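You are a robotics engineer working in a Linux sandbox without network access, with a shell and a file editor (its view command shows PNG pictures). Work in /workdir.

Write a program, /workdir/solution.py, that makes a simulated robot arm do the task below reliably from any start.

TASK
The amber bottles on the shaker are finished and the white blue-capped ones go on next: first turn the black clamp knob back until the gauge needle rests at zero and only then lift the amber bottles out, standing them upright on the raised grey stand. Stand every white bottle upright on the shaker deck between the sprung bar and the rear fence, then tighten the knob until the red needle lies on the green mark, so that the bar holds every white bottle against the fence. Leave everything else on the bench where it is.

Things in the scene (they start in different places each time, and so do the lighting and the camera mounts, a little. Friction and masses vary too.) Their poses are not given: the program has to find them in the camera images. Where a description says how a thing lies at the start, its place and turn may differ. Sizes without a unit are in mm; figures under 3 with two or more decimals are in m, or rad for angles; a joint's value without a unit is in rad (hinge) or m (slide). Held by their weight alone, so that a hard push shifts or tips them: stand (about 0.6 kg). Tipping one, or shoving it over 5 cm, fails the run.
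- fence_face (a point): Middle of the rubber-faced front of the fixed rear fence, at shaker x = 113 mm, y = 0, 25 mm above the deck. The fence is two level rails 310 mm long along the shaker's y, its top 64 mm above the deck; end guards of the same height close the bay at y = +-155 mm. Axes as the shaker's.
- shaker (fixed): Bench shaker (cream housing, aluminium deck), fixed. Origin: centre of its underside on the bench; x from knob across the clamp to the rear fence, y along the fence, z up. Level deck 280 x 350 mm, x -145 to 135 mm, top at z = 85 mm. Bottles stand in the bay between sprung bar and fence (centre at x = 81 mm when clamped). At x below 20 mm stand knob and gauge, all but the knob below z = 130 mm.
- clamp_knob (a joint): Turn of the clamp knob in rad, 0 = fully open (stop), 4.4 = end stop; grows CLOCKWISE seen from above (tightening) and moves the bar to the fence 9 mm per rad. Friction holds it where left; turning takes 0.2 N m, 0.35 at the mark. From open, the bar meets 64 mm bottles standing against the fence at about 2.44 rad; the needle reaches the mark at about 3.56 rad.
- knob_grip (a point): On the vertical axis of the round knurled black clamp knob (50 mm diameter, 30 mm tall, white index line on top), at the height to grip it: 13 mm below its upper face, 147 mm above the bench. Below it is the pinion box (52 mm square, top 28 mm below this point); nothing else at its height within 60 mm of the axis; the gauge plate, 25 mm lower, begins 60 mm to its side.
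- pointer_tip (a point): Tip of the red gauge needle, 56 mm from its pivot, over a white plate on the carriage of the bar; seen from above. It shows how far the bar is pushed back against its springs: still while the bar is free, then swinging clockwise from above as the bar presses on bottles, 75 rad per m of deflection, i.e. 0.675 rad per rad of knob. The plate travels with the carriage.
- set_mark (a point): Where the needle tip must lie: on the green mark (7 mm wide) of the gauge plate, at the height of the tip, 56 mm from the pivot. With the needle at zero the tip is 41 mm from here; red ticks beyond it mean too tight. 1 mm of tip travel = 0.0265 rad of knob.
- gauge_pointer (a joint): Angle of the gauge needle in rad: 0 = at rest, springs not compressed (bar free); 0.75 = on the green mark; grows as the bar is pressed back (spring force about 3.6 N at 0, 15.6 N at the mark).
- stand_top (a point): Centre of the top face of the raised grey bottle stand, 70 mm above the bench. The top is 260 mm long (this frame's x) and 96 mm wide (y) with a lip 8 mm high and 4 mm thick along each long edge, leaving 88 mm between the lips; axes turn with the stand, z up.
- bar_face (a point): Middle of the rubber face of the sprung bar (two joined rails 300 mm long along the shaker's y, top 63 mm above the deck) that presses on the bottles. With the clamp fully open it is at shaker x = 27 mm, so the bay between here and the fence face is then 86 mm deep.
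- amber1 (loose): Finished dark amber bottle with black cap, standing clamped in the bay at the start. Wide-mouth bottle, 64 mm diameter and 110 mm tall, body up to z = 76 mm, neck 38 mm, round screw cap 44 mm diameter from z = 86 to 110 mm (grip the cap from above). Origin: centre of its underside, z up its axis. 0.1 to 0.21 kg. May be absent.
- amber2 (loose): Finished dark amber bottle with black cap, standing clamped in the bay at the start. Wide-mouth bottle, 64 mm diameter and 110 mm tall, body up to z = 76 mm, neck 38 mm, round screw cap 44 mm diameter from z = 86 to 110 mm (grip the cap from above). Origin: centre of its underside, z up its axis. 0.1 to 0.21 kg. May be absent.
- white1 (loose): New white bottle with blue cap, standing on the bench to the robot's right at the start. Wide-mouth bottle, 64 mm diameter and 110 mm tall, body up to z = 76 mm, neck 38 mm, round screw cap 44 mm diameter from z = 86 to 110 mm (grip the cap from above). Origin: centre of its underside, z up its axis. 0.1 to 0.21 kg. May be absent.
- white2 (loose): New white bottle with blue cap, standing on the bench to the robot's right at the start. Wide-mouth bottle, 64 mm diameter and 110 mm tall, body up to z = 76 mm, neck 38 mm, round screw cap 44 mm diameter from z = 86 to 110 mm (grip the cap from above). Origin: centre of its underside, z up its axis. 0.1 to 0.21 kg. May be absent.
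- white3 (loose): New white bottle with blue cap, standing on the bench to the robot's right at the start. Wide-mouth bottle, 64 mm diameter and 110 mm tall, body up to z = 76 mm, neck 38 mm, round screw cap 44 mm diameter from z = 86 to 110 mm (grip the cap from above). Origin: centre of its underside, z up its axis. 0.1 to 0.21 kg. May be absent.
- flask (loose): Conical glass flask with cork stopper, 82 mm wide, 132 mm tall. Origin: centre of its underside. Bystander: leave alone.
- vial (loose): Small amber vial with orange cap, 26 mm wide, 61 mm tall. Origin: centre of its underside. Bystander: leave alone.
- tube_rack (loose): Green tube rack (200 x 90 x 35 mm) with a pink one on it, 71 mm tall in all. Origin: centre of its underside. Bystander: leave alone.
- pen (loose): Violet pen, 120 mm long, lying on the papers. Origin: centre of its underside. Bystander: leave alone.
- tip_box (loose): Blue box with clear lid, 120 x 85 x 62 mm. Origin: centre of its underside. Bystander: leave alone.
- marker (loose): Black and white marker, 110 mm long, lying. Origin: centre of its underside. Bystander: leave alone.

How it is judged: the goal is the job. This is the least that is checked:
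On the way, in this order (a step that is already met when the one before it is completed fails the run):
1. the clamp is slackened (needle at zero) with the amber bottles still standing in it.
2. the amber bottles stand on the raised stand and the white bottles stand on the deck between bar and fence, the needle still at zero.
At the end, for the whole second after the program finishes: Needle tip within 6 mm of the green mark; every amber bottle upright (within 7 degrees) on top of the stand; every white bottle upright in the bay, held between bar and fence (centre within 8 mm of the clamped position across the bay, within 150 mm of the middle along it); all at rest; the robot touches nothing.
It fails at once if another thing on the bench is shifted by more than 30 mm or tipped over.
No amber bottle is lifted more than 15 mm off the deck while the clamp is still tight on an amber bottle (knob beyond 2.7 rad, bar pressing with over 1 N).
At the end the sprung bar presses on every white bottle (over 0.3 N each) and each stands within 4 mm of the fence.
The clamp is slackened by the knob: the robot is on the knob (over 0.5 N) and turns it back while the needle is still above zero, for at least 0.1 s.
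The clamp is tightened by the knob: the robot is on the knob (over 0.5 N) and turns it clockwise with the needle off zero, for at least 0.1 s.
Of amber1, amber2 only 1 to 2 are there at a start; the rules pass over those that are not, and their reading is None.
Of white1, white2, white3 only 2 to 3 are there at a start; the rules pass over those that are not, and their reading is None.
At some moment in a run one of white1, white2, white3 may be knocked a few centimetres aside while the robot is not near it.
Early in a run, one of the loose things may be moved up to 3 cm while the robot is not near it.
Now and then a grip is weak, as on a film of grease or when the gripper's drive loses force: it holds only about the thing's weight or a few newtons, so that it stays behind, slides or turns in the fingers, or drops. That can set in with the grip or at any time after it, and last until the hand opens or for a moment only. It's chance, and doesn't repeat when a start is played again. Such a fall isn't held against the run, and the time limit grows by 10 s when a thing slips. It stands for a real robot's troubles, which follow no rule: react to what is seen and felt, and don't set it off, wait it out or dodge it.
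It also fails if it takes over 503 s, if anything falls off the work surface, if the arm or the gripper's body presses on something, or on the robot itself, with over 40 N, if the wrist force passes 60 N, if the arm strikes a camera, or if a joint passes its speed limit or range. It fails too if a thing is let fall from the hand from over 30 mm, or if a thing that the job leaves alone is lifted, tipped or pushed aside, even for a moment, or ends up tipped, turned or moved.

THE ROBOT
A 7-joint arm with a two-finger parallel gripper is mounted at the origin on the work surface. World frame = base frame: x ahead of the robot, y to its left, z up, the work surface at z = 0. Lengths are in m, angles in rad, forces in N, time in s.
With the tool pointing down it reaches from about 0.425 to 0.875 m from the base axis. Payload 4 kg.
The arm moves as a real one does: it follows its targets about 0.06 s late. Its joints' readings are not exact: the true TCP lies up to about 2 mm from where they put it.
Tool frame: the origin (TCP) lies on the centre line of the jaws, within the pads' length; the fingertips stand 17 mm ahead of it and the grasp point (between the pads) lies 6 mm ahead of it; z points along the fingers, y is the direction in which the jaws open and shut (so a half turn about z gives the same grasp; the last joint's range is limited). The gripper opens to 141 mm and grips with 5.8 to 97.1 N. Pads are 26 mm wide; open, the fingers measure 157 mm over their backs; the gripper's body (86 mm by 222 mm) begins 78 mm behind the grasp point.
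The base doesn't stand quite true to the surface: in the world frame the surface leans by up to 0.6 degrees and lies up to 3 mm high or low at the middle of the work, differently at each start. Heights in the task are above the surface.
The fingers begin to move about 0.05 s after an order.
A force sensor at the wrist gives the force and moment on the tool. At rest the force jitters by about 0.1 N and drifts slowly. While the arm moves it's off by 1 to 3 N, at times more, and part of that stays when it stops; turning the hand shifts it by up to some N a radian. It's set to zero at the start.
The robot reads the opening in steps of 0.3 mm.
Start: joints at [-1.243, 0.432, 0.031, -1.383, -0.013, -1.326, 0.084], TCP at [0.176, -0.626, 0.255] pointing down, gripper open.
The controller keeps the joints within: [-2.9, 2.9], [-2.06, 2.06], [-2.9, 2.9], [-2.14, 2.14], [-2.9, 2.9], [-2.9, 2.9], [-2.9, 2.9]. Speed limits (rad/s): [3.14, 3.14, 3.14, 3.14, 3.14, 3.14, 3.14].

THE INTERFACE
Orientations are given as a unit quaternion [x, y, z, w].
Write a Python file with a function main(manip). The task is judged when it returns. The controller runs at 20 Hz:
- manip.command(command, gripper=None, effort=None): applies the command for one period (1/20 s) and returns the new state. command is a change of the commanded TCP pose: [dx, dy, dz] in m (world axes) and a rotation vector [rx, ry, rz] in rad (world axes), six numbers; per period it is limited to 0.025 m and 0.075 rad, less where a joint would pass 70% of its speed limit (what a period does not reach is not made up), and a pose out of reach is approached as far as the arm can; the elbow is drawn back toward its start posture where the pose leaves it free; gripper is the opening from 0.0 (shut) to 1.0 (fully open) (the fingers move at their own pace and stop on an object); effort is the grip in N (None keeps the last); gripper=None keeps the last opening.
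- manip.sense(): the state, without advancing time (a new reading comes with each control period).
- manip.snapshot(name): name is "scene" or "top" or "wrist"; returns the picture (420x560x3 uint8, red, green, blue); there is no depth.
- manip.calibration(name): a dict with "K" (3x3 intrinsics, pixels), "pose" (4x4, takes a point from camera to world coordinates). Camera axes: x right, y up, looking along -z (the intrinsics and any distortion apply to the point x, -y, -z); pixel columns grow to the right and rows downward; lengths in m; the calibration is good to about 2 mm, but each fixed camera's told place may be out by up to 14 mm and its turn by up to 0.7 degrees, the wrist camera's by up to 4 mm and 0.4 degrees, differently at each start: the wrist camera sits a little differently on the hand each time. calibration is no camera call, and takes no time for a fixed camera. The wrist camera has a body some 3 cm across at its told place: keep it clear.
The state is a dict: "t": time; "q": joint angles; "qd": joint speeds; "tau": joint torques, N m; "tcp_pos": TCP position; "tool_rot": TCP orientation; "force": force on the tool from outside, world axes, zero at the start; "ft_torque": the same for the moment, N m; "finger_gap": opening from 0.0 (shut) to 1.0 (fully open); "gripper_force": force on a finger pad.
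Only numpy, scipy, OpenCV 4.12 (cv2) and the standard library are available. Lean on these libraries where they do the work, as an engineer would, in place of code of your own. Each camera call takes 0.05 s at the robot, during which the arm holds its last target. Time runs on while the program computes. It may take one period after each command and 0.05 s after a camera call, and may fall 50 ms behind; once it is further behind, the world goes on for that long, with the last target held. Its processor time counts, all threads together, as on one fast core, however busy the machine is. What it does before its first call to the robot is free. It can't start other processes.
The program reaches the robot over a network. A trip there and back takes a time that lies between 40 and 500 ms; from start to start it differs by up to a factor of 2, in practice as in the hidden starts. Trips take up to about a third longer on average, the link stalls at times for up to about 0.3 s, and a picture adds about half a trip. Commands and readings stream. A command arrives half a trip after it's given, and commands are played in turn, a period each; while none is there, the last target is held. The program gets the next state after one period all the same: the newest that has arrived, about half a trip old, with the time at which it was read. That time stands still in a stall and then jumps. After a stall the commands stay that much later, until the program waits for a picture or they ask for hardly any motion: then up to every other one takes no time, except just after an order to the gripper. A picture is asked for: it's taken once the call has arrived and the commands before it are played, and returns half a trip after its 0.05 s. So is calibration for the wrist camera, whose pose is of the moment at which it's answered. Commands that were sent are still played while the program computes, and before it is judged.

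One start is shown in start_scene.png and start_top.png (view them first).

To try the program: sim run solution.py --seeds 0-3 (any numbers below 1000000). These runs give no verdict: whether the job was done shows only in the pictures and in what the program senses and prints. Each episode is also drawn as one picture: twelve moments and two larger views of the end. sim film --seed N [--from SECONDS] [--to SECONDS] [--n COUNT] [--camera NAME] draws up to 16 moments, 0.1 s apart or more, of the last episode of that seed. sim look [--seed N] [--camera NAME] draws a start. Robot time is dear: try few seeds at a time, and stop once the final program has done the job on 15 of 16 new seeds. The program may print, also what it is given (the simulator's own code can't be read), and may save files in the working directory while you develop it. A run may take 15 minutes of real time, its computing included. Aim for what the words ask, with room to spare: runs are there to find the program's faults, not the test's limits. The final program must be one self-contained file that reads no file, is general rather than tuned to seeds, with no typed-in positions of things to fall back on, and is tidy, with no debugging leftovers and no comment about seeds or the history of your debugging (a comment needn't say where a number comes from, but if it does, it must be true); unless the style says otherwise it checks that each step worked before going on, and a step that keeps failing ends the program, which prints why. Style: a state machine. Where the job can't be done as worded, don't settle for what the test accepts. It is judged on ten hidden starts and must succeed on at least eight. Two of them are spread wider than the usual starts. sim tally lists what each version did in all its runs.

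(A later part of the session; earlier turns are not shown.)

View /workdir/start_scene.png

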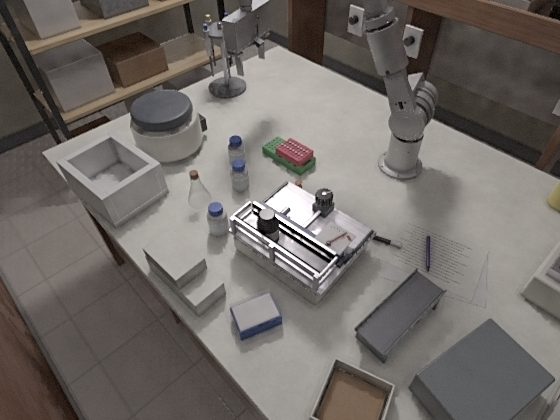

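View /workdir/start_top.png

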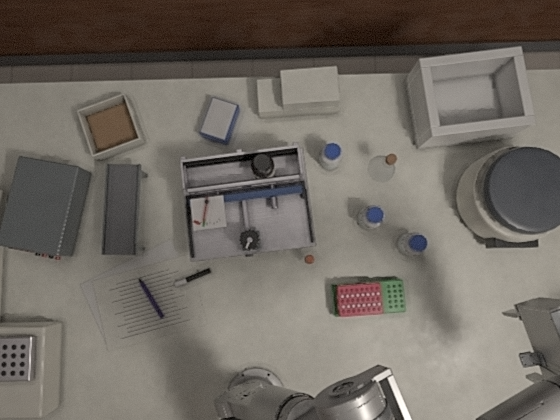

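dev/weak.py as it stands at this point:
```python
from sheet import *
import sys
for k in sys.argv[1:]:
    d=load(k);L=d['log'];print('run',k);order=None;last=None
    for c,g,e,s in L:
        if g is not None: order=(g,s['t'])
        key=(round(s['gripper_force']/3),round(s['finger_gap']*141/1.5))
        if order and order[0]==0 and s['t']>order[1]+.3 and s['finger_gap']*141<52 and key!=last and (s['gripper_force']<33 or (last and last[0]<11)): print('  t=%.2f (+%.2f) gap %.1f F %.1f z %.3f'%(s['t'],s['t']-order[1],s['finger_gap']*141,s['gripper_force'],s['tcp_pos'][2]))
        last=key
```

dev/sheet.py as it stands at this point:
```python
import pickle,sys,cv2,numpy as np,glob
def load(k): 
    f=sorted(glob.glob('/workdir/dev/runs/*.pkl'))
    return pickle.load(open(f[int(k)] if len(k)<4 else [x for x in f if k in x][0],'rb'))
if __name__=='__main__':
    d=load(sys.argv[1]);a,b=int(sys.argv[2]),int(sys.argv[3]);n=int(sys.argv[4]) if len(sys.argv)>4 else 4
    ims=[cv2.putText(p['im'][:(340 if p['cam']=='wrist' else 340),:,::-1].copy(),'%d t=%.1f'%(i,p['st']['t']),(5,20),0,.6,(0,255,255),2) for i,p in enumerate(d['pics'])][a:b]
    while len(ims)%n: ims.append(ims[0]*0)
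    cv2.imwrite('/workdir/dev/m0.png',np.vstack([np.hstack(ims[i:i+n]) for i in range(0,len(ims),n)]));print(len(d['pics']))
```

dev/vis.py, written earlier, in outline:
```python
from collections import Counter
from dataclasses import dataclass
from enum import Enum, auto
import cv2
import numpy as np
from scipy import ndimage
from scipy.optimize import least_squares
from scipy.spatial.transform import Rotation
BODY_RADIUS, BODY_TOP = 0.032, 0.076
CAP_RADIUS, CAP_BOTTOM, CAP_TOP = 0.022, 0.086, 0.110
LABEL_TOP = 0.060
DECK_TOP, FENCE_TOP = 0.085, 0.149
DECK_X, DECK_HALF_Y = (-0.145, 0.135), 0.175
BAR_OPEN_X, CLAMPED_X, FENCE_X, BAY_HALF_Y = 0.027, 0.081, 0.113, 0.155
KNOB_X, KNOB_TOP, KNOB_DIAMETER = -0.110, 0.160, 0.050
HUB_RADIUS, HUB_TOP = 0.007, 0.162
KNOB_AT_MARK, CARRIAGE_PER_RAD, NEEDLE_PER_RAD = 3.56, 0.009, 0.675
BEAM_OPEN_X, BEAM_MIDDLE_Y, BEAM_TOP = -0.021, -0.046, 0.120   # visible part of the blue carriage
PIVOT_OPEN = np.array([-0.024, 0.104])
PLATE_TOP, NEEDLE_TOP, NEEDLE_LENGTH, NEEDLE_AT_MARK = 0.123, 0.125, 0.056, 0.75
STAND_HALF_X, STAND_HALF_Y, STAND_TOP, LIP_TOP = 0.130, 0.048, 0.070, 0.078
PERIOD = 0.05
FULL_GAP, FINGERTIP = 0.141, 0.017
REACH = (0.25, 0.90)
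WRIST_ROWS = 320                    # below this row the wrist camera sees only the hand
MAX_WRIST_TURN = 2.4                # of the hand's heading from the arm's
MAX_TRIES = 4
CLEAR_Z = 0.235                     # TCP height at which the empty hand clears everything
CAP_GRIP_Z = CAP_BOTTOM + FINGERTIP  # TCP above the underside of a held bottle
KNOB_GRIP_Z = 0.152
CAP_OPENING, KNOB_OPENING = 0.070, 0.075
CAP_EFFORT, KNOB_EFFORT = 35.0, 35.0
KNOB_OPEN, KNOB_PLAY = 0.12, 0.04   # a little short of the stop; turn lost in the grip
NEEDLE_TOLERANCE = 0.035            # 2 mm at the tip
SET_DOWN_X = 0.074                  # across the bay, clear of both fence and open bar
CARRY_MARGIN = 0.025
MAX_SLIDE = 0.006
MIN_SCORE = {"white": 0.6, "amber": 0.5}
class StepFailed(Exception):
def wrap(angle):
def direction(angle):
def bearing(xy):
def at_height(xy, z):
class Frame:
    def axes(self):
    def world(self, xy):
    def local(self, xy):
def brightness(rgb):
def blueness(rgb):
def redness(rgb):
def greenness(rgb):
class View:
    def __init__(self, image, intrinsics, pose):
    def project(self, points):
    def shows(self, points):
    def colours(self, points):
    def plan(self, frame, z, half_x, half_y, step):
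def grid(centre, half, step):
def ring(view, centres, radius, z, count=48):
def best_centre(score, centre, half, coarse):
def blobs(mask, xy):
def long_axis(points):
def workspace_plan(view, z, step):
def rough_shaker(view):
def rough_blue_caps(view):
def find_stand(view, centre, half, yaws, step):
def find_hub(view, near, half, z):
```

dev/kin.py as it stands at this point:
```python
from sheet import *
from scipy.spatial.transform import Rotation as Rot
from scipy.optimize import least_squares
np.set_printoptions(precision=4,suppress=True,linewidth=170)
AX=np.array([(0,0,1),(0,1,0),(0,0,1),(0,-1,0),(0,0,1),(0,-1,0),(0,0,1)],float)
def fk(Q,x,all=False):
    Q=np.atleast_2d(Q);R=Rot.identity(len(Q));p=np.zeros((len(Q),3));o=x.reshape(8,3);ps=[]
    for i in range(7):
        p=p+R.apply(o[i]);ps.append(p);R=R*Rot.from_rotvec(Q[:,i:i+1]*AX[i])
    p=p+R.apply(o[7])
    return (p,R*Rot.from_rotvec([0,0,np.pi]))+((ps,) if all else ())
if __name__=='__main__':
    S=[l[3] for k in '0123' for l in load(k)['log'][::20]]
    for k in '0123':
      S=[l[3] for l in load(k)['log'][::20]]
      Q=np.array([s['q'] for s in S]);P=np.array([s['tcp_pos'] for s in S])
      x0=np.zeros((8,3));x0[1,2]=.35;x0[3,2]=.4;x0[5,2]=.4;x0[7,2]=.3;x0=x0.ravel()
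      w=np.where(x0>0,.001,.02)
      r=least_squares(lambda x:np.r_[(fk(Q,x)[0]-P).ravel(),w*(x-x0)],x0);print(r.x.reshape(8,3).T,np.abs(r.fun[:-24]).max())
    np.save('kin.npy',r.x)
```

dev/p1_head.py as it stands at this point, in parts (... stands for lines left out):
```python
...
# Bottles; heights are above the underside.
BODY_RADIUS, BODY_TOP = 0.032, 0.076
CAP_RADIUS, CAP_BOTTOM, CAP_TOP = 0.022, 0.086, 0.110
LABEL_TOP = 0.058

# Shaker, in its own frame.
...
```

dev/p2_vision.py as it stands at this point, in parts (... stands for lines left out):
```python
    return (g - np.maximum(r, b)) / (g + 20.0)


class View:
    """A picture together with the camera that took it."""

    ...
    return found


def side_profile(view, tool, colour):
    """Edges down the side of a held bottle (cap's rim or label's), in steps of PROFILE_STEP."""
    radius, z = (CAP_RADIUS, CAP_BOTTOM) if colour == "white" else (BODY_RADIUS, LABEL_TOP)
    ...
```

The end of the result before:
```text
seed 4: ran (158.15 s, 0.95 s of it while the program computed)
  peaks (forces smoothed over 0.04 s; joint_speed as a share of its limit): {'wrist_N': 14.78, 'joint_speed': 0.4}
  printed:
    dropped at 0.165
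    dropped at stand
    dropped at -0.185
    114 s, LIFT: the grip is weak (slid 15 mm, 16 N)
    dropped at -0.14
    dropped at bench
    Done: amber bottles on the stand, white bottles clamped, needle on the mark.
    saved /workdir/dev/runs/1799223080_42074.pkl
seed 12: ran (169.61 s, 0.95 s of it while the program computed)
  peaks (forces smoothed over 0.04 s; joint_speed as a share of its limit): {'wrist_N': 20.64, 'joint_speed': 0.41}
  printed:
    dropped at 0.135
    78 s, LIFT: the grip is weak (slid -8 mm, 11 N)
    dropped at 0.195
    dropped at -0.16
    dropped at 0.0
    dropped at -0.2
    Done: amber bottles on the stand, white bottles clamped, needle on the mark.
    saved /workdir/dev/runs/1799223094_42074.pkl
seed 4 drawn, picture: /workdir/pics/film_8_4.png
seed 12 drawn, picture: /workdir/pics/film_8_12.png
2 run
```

```bash
cd /workdir/dev; python3 weak.py 1799223080 1799223094; python3 - <<'E'
from sheet import *
ims=[]
for k in ('1799223080','1799223094'):
    d=load(k);P=d['pics']
    for i,p in enumerate(P):
        if p['cam']=='wrist' and abs(p['st']['tcp_pos'][2]-.38)<.004:
            for j in (i,i+1): ims.append(cv2.putText(P[j]['im'][:330,:,::-1].copy(),'%s %d'%(k[-2:],j),(5,20),0,.6,(0,255,255),2))
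cv2.imwrite('m0.png',np.vstack([np.hstack(ims[i:i+4]) for i in range(0,len(ims),4)]))
E
```

View /workdir/dev/m0.png

View /workdir/pics/film_8_4.png

View /workdir/pics/film_8_12.png

```text
run 1799223080
  t=31.48 (+0.93) gap 49.8 F 35.0 z 0.149
  t=56.55 (+0.97) gap 43.5 F 35.0 z 0.185
  t=59.48 (+3.89) gap 43.8 F 20.7 z 0.201
  t=59.52 (+3.94) gap 43.8 F 12.7 z 0.201
  t=59.58 (+3.99) gap 43.5 F 35.0 z 0.201
  t=73.13 (+0.93) gap 43.5 F 35.0 z 0.186
  t=93.41 (+1.03) gap 43.5 F 35.0 z 0.100
  t=111.70 (+0.92) gap 43.8 F 18.3 z 0.101
  t=111.74 (+0.96) gap 43.8 F 16.4 z 0.101
  t=125.55 (+0.97) gap 43.5 F 35.0 z 0.101
  t=145.11 (+0.98) gap 43.5 F 35.0 z 0.100
run 1799223094
  t=32.51 (+1.09) gap 49.8 F 34.9 z 0.153
  t=57.69 (+0.98) gap 43.5 F 35.0 z 0.189
  t=58.94 (+2.23) gap 43.8 F 16.0 z 0.190
  t=60.43 (+3.73) gap 43.5 F 35.0 z 0.205
  t=75.17 (+1.03) gap 43.5 F 35.0 z 0.190
  t=76.22 (+2.08) gap 43.8 F 11.3 z 0.190
  t=85.00 (+10.86) gap 43.8 F 10.0 z 0.183
  t=85.04 (+10.90) gap 43.8 F 11.3 z 0.183
  t=93.59 (+1.08) gap 43.5 F 35.0 z 0.190
  t=115.18 (+0.98) gap 43.5 F 35.0 z 0.105
  t=133.93 (+1.03) gap 43.5 F 35.0 z 0.105
  t=154.85 (+0.99) gap 43.5 F 34.9 z 0.105
```

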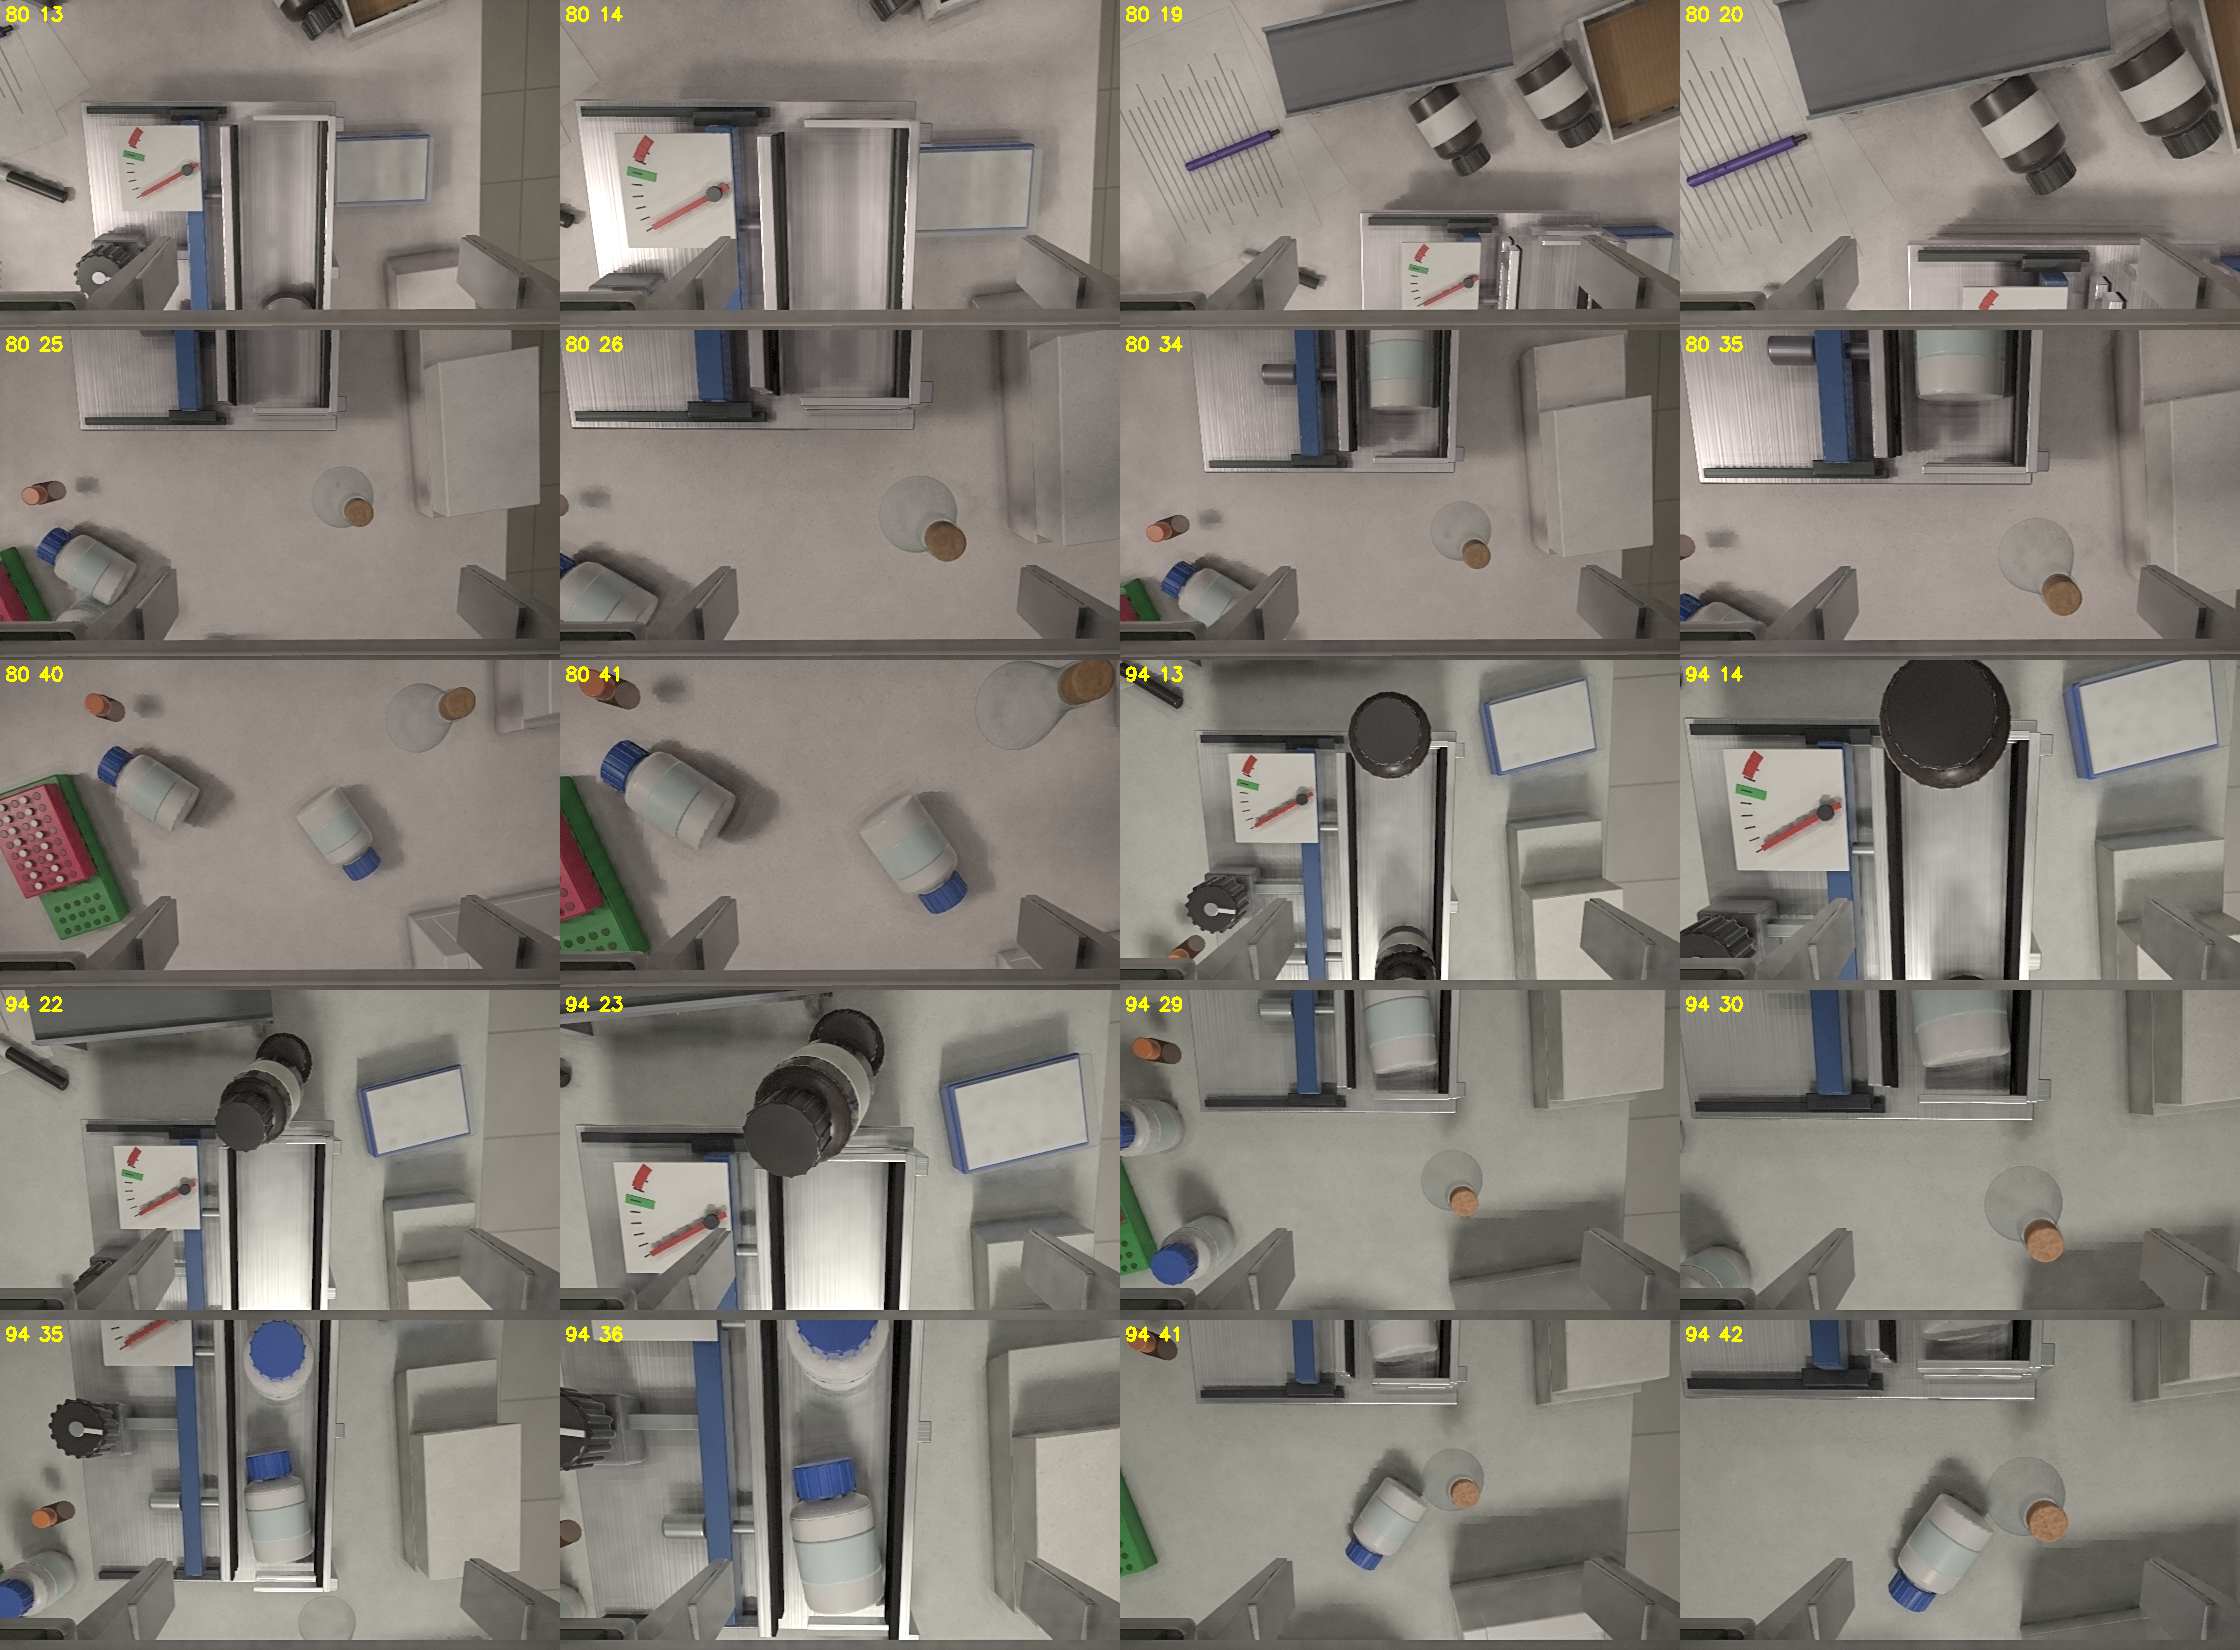

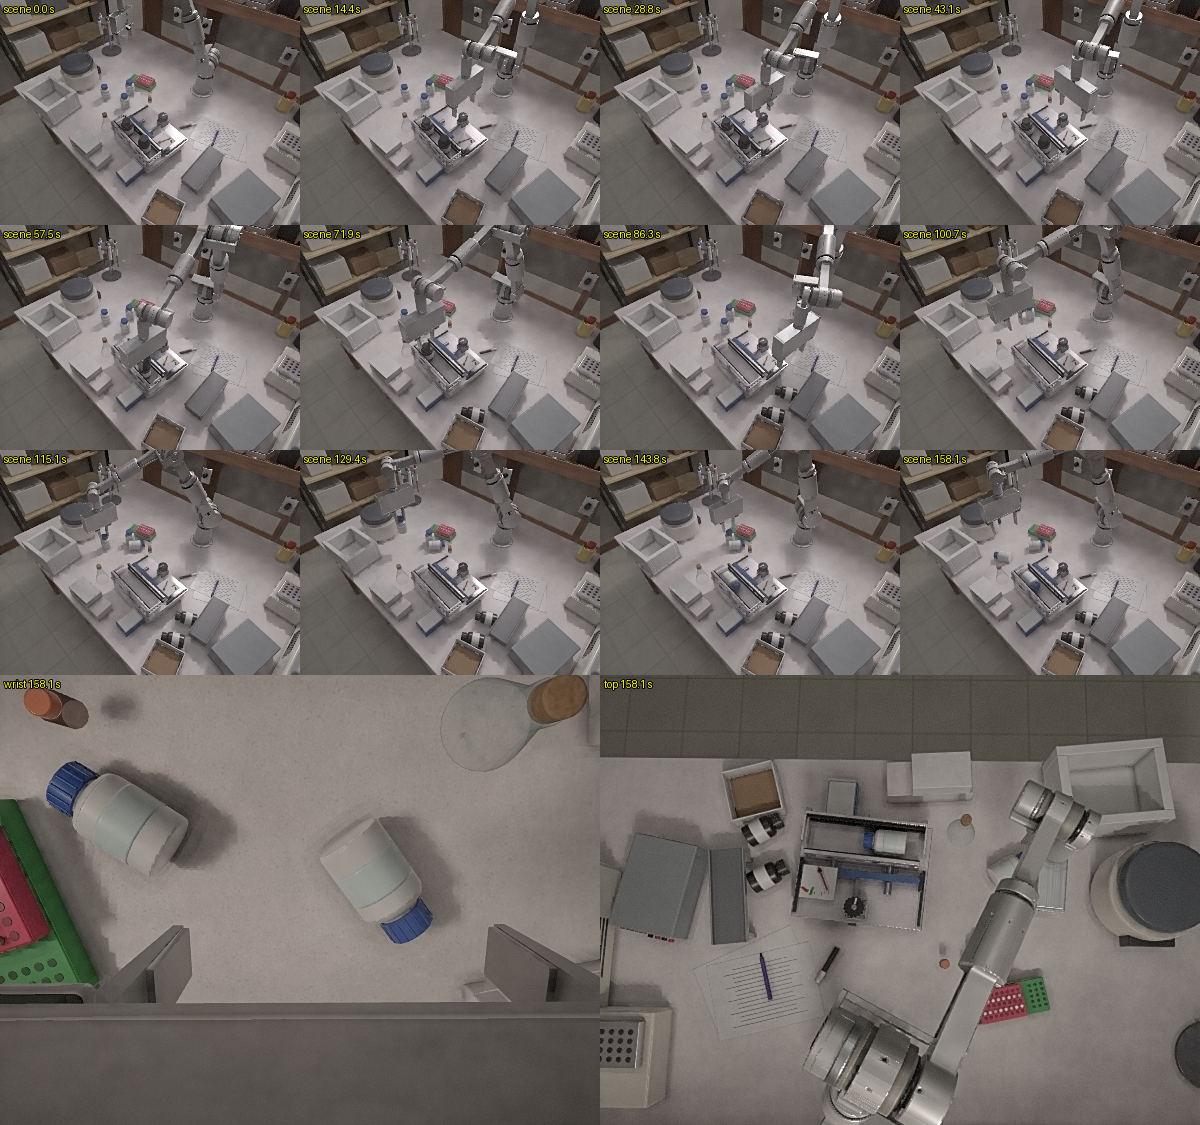

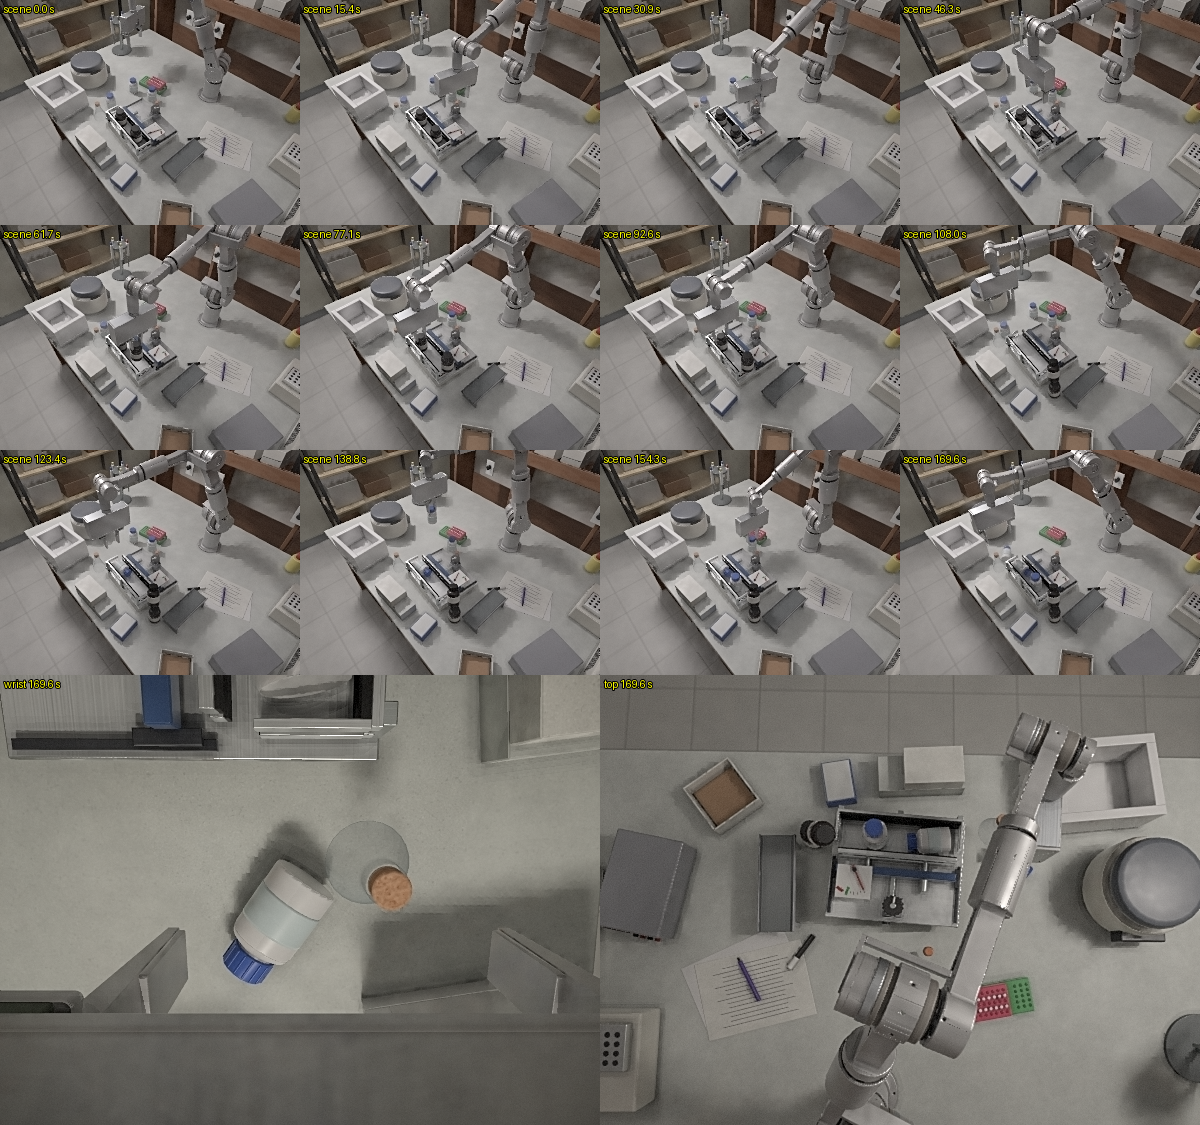

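```bash
cd /workdir; python3 - <<'E'
h=open('dev/p1_head.py').read()
h=h.replace("LABEL_TOP = 0.058","CAP_MIDDLE, LABEL_BOTTOM, LABEL_TOP = 0.098, 0.020, 0.058")
open('dev/p1_head.py','w').write(h)
v=open('dev/p2_vision.py').read()
v=v.replace('''class View:''','''def tint(rgb):
    """The pale blue-green of a white bottle's label."""
    return (rgb[..., 1] - rgb[..., 0]) / (rgb[..., 1] + 20.0)


class View:''')
v=v.replace('''def side_profile(''','''def lying_score(view, colour, poses, base):
    """How well a bottle lying at height `base` matches each pose (middle of the cap, bearing of the cap's end)."""
    along = direction(poses[:, 2])[:, None]
    across = direction(poses[:, 2] + np.pi / 2)[:, None]

    def seen(s, t, radius):
        """Colours at height s up the bottle and t aside of its axis, on top of a part of this radius."""
        s, t = np.broadcast_arrays(s, t)
        xy = poses[:, None, :2] + (s - CAP_MIDDLE)[:, None] * along + t[:, None] * across
        return view.colours(at_height(xy, base + BODY_RADIUS + np.sqrt(np.maximum(radius ** 2 - t ** 2, 0))))

    def sides(feature, s, radius):
        s, sign = np.tile(s, 2), np.repeat([-1, 1], len(s))
        return feature(seen(s, sign * (radius - 0.0025), 0)) - feature(seen(s, sign * (radius + 0.0025), 0))

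    def ends(feature, low, high, radius):
        t = np.tile(np.linspace(-0.7, 0.7, 6) * radius, 2)
        s, sign = np.repeat([low, high], 6), np.repeat([-1, 1], 6)
        return feature(seen(s - sign * 0.003, t, radius)) - feature(seen(s + sign * 0.003, t, radius))

    cap, body = np.linspace(0.090, 0.106, 4), np.array([0.004, 0.010, 0.016, 0.062, 0.068])
    if colour == "white":
        edges = [6 * sides(blueness, cap, CAP_RADIUS), 6 * ends(blueness, CAP_BOTTOM, CAP_TOP, CAP_RADIUS),
                 30 * ends(tint, LABEL_BOTTOM, LABEL_TOP, BODY_RADIUS),
                 30 * sides(tint, np.linspace(0.024, 0.054, 5), BODY_RADIUS),
                 10 * np.abs(sides(brightness, body, BODY_RADIUS))]
    else:
        edges = [-3 * sides(brightness, cap, CAP_RADIUS), -3 * sides(brightness, body, BODY_RADIUS),
                 -3 * ends(brightness, 0.0, CAP_TOP, CAP_RADIUS),
                 3 * ends(brightness, LABEL_BOTTOM, LABEL_TOP, BODY_RADIUS)]
    return np.mean([np.tanh(edge).mean(1) for edge in edges], 0)


def find_lying(view, colour, centres, base):
    """Best match (score, pose) of a lying bottle whose cap is near one of the centres."""
    def poses_about(places, angles):
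        return np.column_stack([np.repeat(places, len(angles), 0), np.tile(angles, len(places))])

    def best_of(poses):
        scores = np.concatenate([lying_score(view, colour, part, base)
                                 for part in np.array_split(poses, len(poses) // 20000 + 1)])
        return scores.max(), poses[scores.argmax()]

    cap_like = np.zeros(len(centres), bool)
    for part in np.array_split(np.arange(len(centres)), len(centres) // 20000 + 1):
        rgb = ring(view, centres[part], 0.006, base + BODY_RADIUS + CAP_RADIUS, 6)
        cap_like[part] = (blueness(rgb).min(1) > 0.14 if colour == "white"
                          else brightness(rgb).max(1) < np.median(brightness(view.image)) - 0.25)
    if not cap_like.any():
        return 0.0, None
    score, pose = best_of(poses_about(centres[cap_like], np.radians(np.arange(0, 360, 6))))
    return best_of(poses_about(grid(pose[:2], 0.005, 0.001), pose[2] + np.radians(np.arange(-8, 9))))


def side_profile(''')
open('dev/p2_vision.py','w').write(v)
E
cat dev/p1_head.py dev/p2_vision.py > dev/vis.py; cd dev; cat > t2.py <<'E'
from vis import *
from sheet import load
import time
ims=[]
for k,idx in (('1799223080',[(19,'amber',0),(20,'amber',0),(25,'white',0),(40,'white',0),(41,'white',0),(13,'amber',.085),(13,'white',.085),(34,'amber',0)]),('1799223094',[(35,'white',.085),(36,'white',.085),(41,'white',0),(42,'white',0),(22,'amber',0),(29,'white',0),(13,'white',0),(0,'amber',0)])):
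    d=load(k);K=d['cal']['wrist'][0]['K']
    for i,col,b in idx:
        p=d['pics'][i]
        v=View(p['im'],K,p['view']) if i else View(p['im'],d['cal']['top'][0]['K'],d['cal']['top'][0]['pose'])
        c=grid(v.pose[:2,3],.3 if i else .6,.004);c=c[v.shows(at_height(c,b+.05))]
        t=time.time();s,pose=find_lying(v,col,c,b);print(k,i,col,round(s,2),pose,round(time.time()-t,2))
        im=p['im'][:330,:,::-1].copy()
        if pose is not None:
            f=Frame(pose[:2],pose[2]);o=np.array([[0,-32],[76,-32],[86,-22],[110,-22],[110,22],[86,22],[76,32],[0,32]])/1000-[.098,0]
            cv2.polylines(im,[v.project(at_height(f.world(o),b+.032)).round().astype(np.int32)],True,(0,255,0),1)
        ims.append(cv2.putText(im,'%s %.2f'%(col,s),(5,20),0,.6,(0,255,255),2))
cv2.imwrite('m0.png',np.vstack([np.hstack(ims[i:i+4]) for i in range(0,len(ims),4)]))
d=load('1799223094');K=d['cal']['wrist'][0]['K'];pr=[]
for i,p in enumerate(d['pics']):
    if p['cam']=='wrist' and p['st']['finger_gap']<.35 and 70<p['st']['t']<85:
        v=View(p['im'],K,p['view']);tool=p['view']@np.linalg.inv(p['mount']);pr.append(side_profile(v,tool,'amber'));print(i,np.round(pr[-1][::4]*3).astype(int))
        cv2.imwrite('z%d.png'%len(pr),cv2.resize(p['im'][140:330,220:410,::-1],None,fx=3,fy=3))
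cv2.imwrite('m1.png',np.hstack([cv2.imread('z1.png'),cv2.imread('z2.png')]))
E
python3 t2.py
cat > ik.py <<'E'
from kin import *
x=np.load('kin.npy');q0=np.array([-1.243,0.432,0.031,-1.383,-0.013,-1.326,0.084])
def tr(h,t): return Rot.from_euler("ZYX",[h,t,np.pi])
def go(q,a,b,n=60):
    ext=np.abs(q);vm=0
    for u in np.linspace(0,1,n):
        w=np.array(a)+(np.array(b)-a)*u;qq=q.copy()
        for _ in range(3):
            P,R=fk(np.vstack([q,q+1e-5*np.eye(7)]),x)
            J=np.c_[P[1:]-P[0],(R[1:]*R[0].inv()).as_rotvec()].T/1e-5
            e=np.r_[w[:3]-P[0],(tr(*w[3:])*R[0].inv()).as_rotvec()];Ji=np.linalg.pinv(J)
            q=q+Ji@e+(np.eye(7)-Ji@J)@(q0-q)*.01
        ext=np.maximum(ext,np.abs(q));vm=max(vm,np.abs(q-qq).max()*n)
    return q,ext,vm
s=[.176,-.626,.255,-1.297,0]
for name,xy in (('bay',(.66,0)),('bay',(.62,-.2)),('stand',(.47,.4)),('stand',(.6,.3))):
  for lean in (-1,1):
    for flip in (1,-1):
      for b in (1.13,1.36):
        h=lean*np.pi/2*-flip;a=[*xy,.31,h,0];q,_,_=go(q0,s,a);c=[*xy,.31,h,-flip*b];q,e,vm=go(q,a,c);q,e2,_=go(q,c,[*xy,.18,h,-flip*b],20)
        print(name,xy,lean,flip,b,np.round(q,2),np.round(np.maximum(e,e2),2),round(vm/b,2))
E
python3 ik.py
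```

View /workdir/dev/m0.png

View /workdir/dev/m1.png

```text
1799223080 19 amber 0.87 [0.61284649 0.26983469 5.21853446] 0.25
1799223080 20 amber 0.85 [0.61298118 0.26973799 5.21853446] 0.17
1799223080 25 white 0.66 [ 0.35324185 -0.25671295  2.53072742] 0.05
1799223080 40 white 0.84 [ 0.64562741 -0.40471691  5.25344105] 0.04
1799223080 41 white 0.86 [ 0.64402789 -0.40516689  5.23598776] 0.04
1799223080 13 amber 0.42 [0.73631156 0.27855861 4.69493569] 0.06
1799223080 13 white 0.43 [0.58931156 0.08055861 6.09119909] 0.04
1799223080 34 amber 0.49 [ 0.6405291  -0.08917334  6.09119909] 0.44
1799223094 35 white 0.83 [ 0.65694332 -0.10974454  1.67551608] 0.11
1799223094 36 white 0.84 [ 0.65700243 -0.1090849   1.65806279] 0.06
1799223094 41 white 0.79 [ 0.59949314 -0.42832648  4.04916386] 0.04
1799223094 42 white 0.79 [ 0.59573636 -0.4307854   4.03171057] 0.03
1799223094 22 amber 0.43 [0.65462619 0.10608898 4.06661716] 0.31
1799223094 29 white 0.52 [ 0.36532611 -0.42857058  5.79449312] 0.06
1799223094 13 white 0.47 [ 0.572138   -0.03086603  1.6406095 ] 0.06
1799223094 0 amber 0.61 [0.74119221 0.05397597 6.0737458 ] 2.36
16 [ 0  0  0  1  0  0  1  2  6 19 22  4  0  2  0  0  0  0  0  0  3 20 16  3
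  0  0  0  0  0  0  0  1  1  1  1  0  0  0  0  0  0  0  0  0  0  0]
17 [ 0  0  0  0  0  0  0  0  0  0  0  1  0  0  2  3  7 19 20  5  0  0  0  0
  0  0  0  0  0 12 16  7  0  0  0  0  0  0  0  1  1  1  1  0  0  0]
bay (0.66, 0) -1 1 1.13 [-1.04  0.9   1.08 -1.5   0.38 -1.29 -1.81] [1.04 0.9  1.09 1.5  0.5  1.47 1.81] 0.93
bay (0.66, 0) -1 1 1.36 [-1.08  1.05  1.12 -1.48  0.45 -1.34 -1.87] [1.09 1.05 1.14 1.48 0.6  1.47 1.87] 0.93
bay (0.66, 0) -1 -1 1.13 [-0.69  0.78  0.47 -1.39  0.74 -1.48  1.05] [0.7  0.78 0.5  1.39 0.79 1.62 1.78] 1.04
bay (0.66, 0) -1 -1 1.36 [-0.75  0.9   0.53 -1.37  0.84 -1.56  0.99] [0.77 0.9  0.55 1.37 0.91 1.66 1.78] 1.03
bay (0.66, 0) 1 1 1.13 [ 0.44  0.8   0.06 -1.51 -0.96 -1.62  2.45] [0.44 0.8  0.44 1.51 0.99 1.76 2.45] 0.9
bay (0.66, 0) 1 1 1.36 [ 0.5   0.92  0.   -1.48 -1.05 -1.73  2.51] [0.5  0.92 0.44 1.48 1.11 1.84 2.51] 0.91
bay (0.66, 0) 1 -1 1.13 [ 0.15  0.79  0.5  -1.58 -1.14 -1.82 -0.58] [0.5  0.79 0.84 1.58 1.15 1.94 1.24] 0.95
bay (0.66, 0) 1 -1 1.36 [ 0.24  0.9   0.4  -1.55 -1.23 -1.94 -0.53] [0.5  0.9  0.84 1.55 1.27 2.04 1.24] 0.95
bay (0.62, -0.2) -1 1 1.13 [-1.17  0.98  1.01 -1.25  0.28 -1.64 -1.87] [1.17 0.98 1.02 1.42 0.41 1.78 1.87] 0.82
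bay (0.62, -0.2) -1 1 1.36 [-1.2   1.12  1.05 -1.2   0.37 -1.71 -1.87] [1.2  1.12 1.06 1.42 0.51 1.81 1.87] 0.83
bay (0.62, -0.2) -1 -1 1.13 [-0.87  0.9   0.42 -1.13  0.62 -1.77  1.01] [0.88 0.9  0.45 1.33 0.69 1.91 1.42] 0.93
bay (0.62, -0.2) -1 -1 1.36 [-0.92  1.02  0.49 -1.09  0.72 -1.87  1.03] [0.93 1.02 0.51 1.33 0.82 1.97 1.42] 0.92
bay (0.62, -0.2) 1 1 1.13 [ 0.11  0.65  0.13 -1.83 -1.18 -1.41  2.5 ] [0.43 0.65 0.28 1.83 1.18 1.51 2.5 ] 1.02
bay (0.62, -0.2) 1 1 1.36 [ 0.16  0.77  0.1  -1.83 -1.3  -1.56  2.63] [0.43 0.77 0.28 1.83 1.3  1.62 2.63] 1.02
bay (0.62, -0.2) 1 -1 1.13 [-0.16  0.65  0.5  -1.88 -1.3  -1.59 -0.58] [0.76 0.65 0.75 1.88 1.3  1.67 1.59] 0.97
bay (0.62, -0.2) 1 -1 1.36 [-0.06  0.77  0.4  -1.88 -1.4  -1.74 -0.47] [0.76 0.77 0.75 1.88 1.4  1.8  1.59] 0.98
stand (0.47, 0.4) -1 1 1.13 [-0.48  0.48  0.89 -2.1   1.21 -0.76 -2.24] [0.52 0.48 1.1  2.1  1.21 1.44 2.24] 1.53
stand (0.47, 0.4) -1 1 1.36 [-0.49  0.65  0.82 -2.11  1.38 -0.89 -2.55] [0.56 0.65 1.1  2.11 1.39 1.44 2.55] 1.53
stand (0.47, 0.4) -1 -1 1.13 [-0.32  0.45  0.66 -2.07  1.27 -0.86  0.85] [0.37 0.45 1.23 2.07 1.27 1.46 2.7 ] 1.52
stand (0.47, 0.4) -1 -1 1.36 [-0.37  0.62  0.65 -2.09  1.42 -0.99  0.57] [0.43 0.62 1.23 2.09 1.42 1.46 2.7 ] 1.52
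stand (0.47, 0.4) 1 1 1.13 [ 1.02  1.04  0.03 -1.   -0.58 -2.1   2.6 ] [1.02 1.04 1.23 1.57 0.73 2.31 2.74] 1.82
stand (0.47, 0.4) 1 1 1.36 [ 1.07  1.18 -0.07 -0.91 -0.65 -2.23  2.51] [1.07 1.18 1.23 1.57 0.84 2.4  2.75] 1.66
stand (0.47, 0.4) 1 -1 1.13 [ 0.74  1.01  0.62 -1.11 -0.84 -2.28 -0.29] [0.74 1.01 1.1  1.56 0.91 2.45 0.48] 1.13
stand (0.47, 0.4) 1 -1 1.36 [ 0.8   1.13  0.54 -1.03 -0.93 -2.43 -0.35] [0.8  1.13 1.1  1.56 1.04 2.58 0.49] 1.13
stand (0.6, 0.3) -1 1 1.13 [-0.83  0.79  1.26 -1.88  0.54 -0.74 -1.74] [0.86 0.79 1.26 1.88 0.72 1.5  1.74] 1.12
stand (0.6, 0.3) -1 1 1.36 [-0.91  1.02  1.34 -1.89  0.57 -0.72 -1.87] [0.93 1.02 1.36 1.89 0.8  1.5  1.87] 1.12
stand (0.6, 0.3) -1 -1 1.13 [-0.42  0.6   0.59 -1.77  0.99 -1.03  1.03] [0.44 0.6  0.79 1.77 0.99 1.48 2.35] 1.23
stand (0.6, 0.3) -1 -1 1.36 [-0.49  0.74  0.63 -1.78  1.13 -1.12  0.83] [0.53 0.74 0.79 1.78 1.16 1.48 2.35] 1.23
stand (0.6, 0.3) 1 1 1.13 [ 0.85  1.06 -0.03 -0.99 -0.7  -1.98  2.42] [0.85 1.06 0.79 1.37 0.85 2.15 2.43] 1.11
stand (0.6, 0.3) 1 1 1.36 [ 0.89  1.19 -0.11 -0.91 -0.79 -2.09  2.37] [0.89 1.19 0.79 1.37 0.96 2.22 2.44] 1.04
stand (0.6, 0.3) 1 -1 1.13 [ 0.61  1.01  0.49 -1.09 -0.99 -2.15 -0.54] [0.61 1.01 0.99 1.4  1.08 2.3  0.72] 0.9
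stand (0.6, 0.3) 1 -1 1.36 [ 0.68  1.13  0.38 -1.01 -1.08 -2.27 -0.6 ] [0.68 1.13 0.99 1.4  1.2  2.39 0.78] 0.9
```

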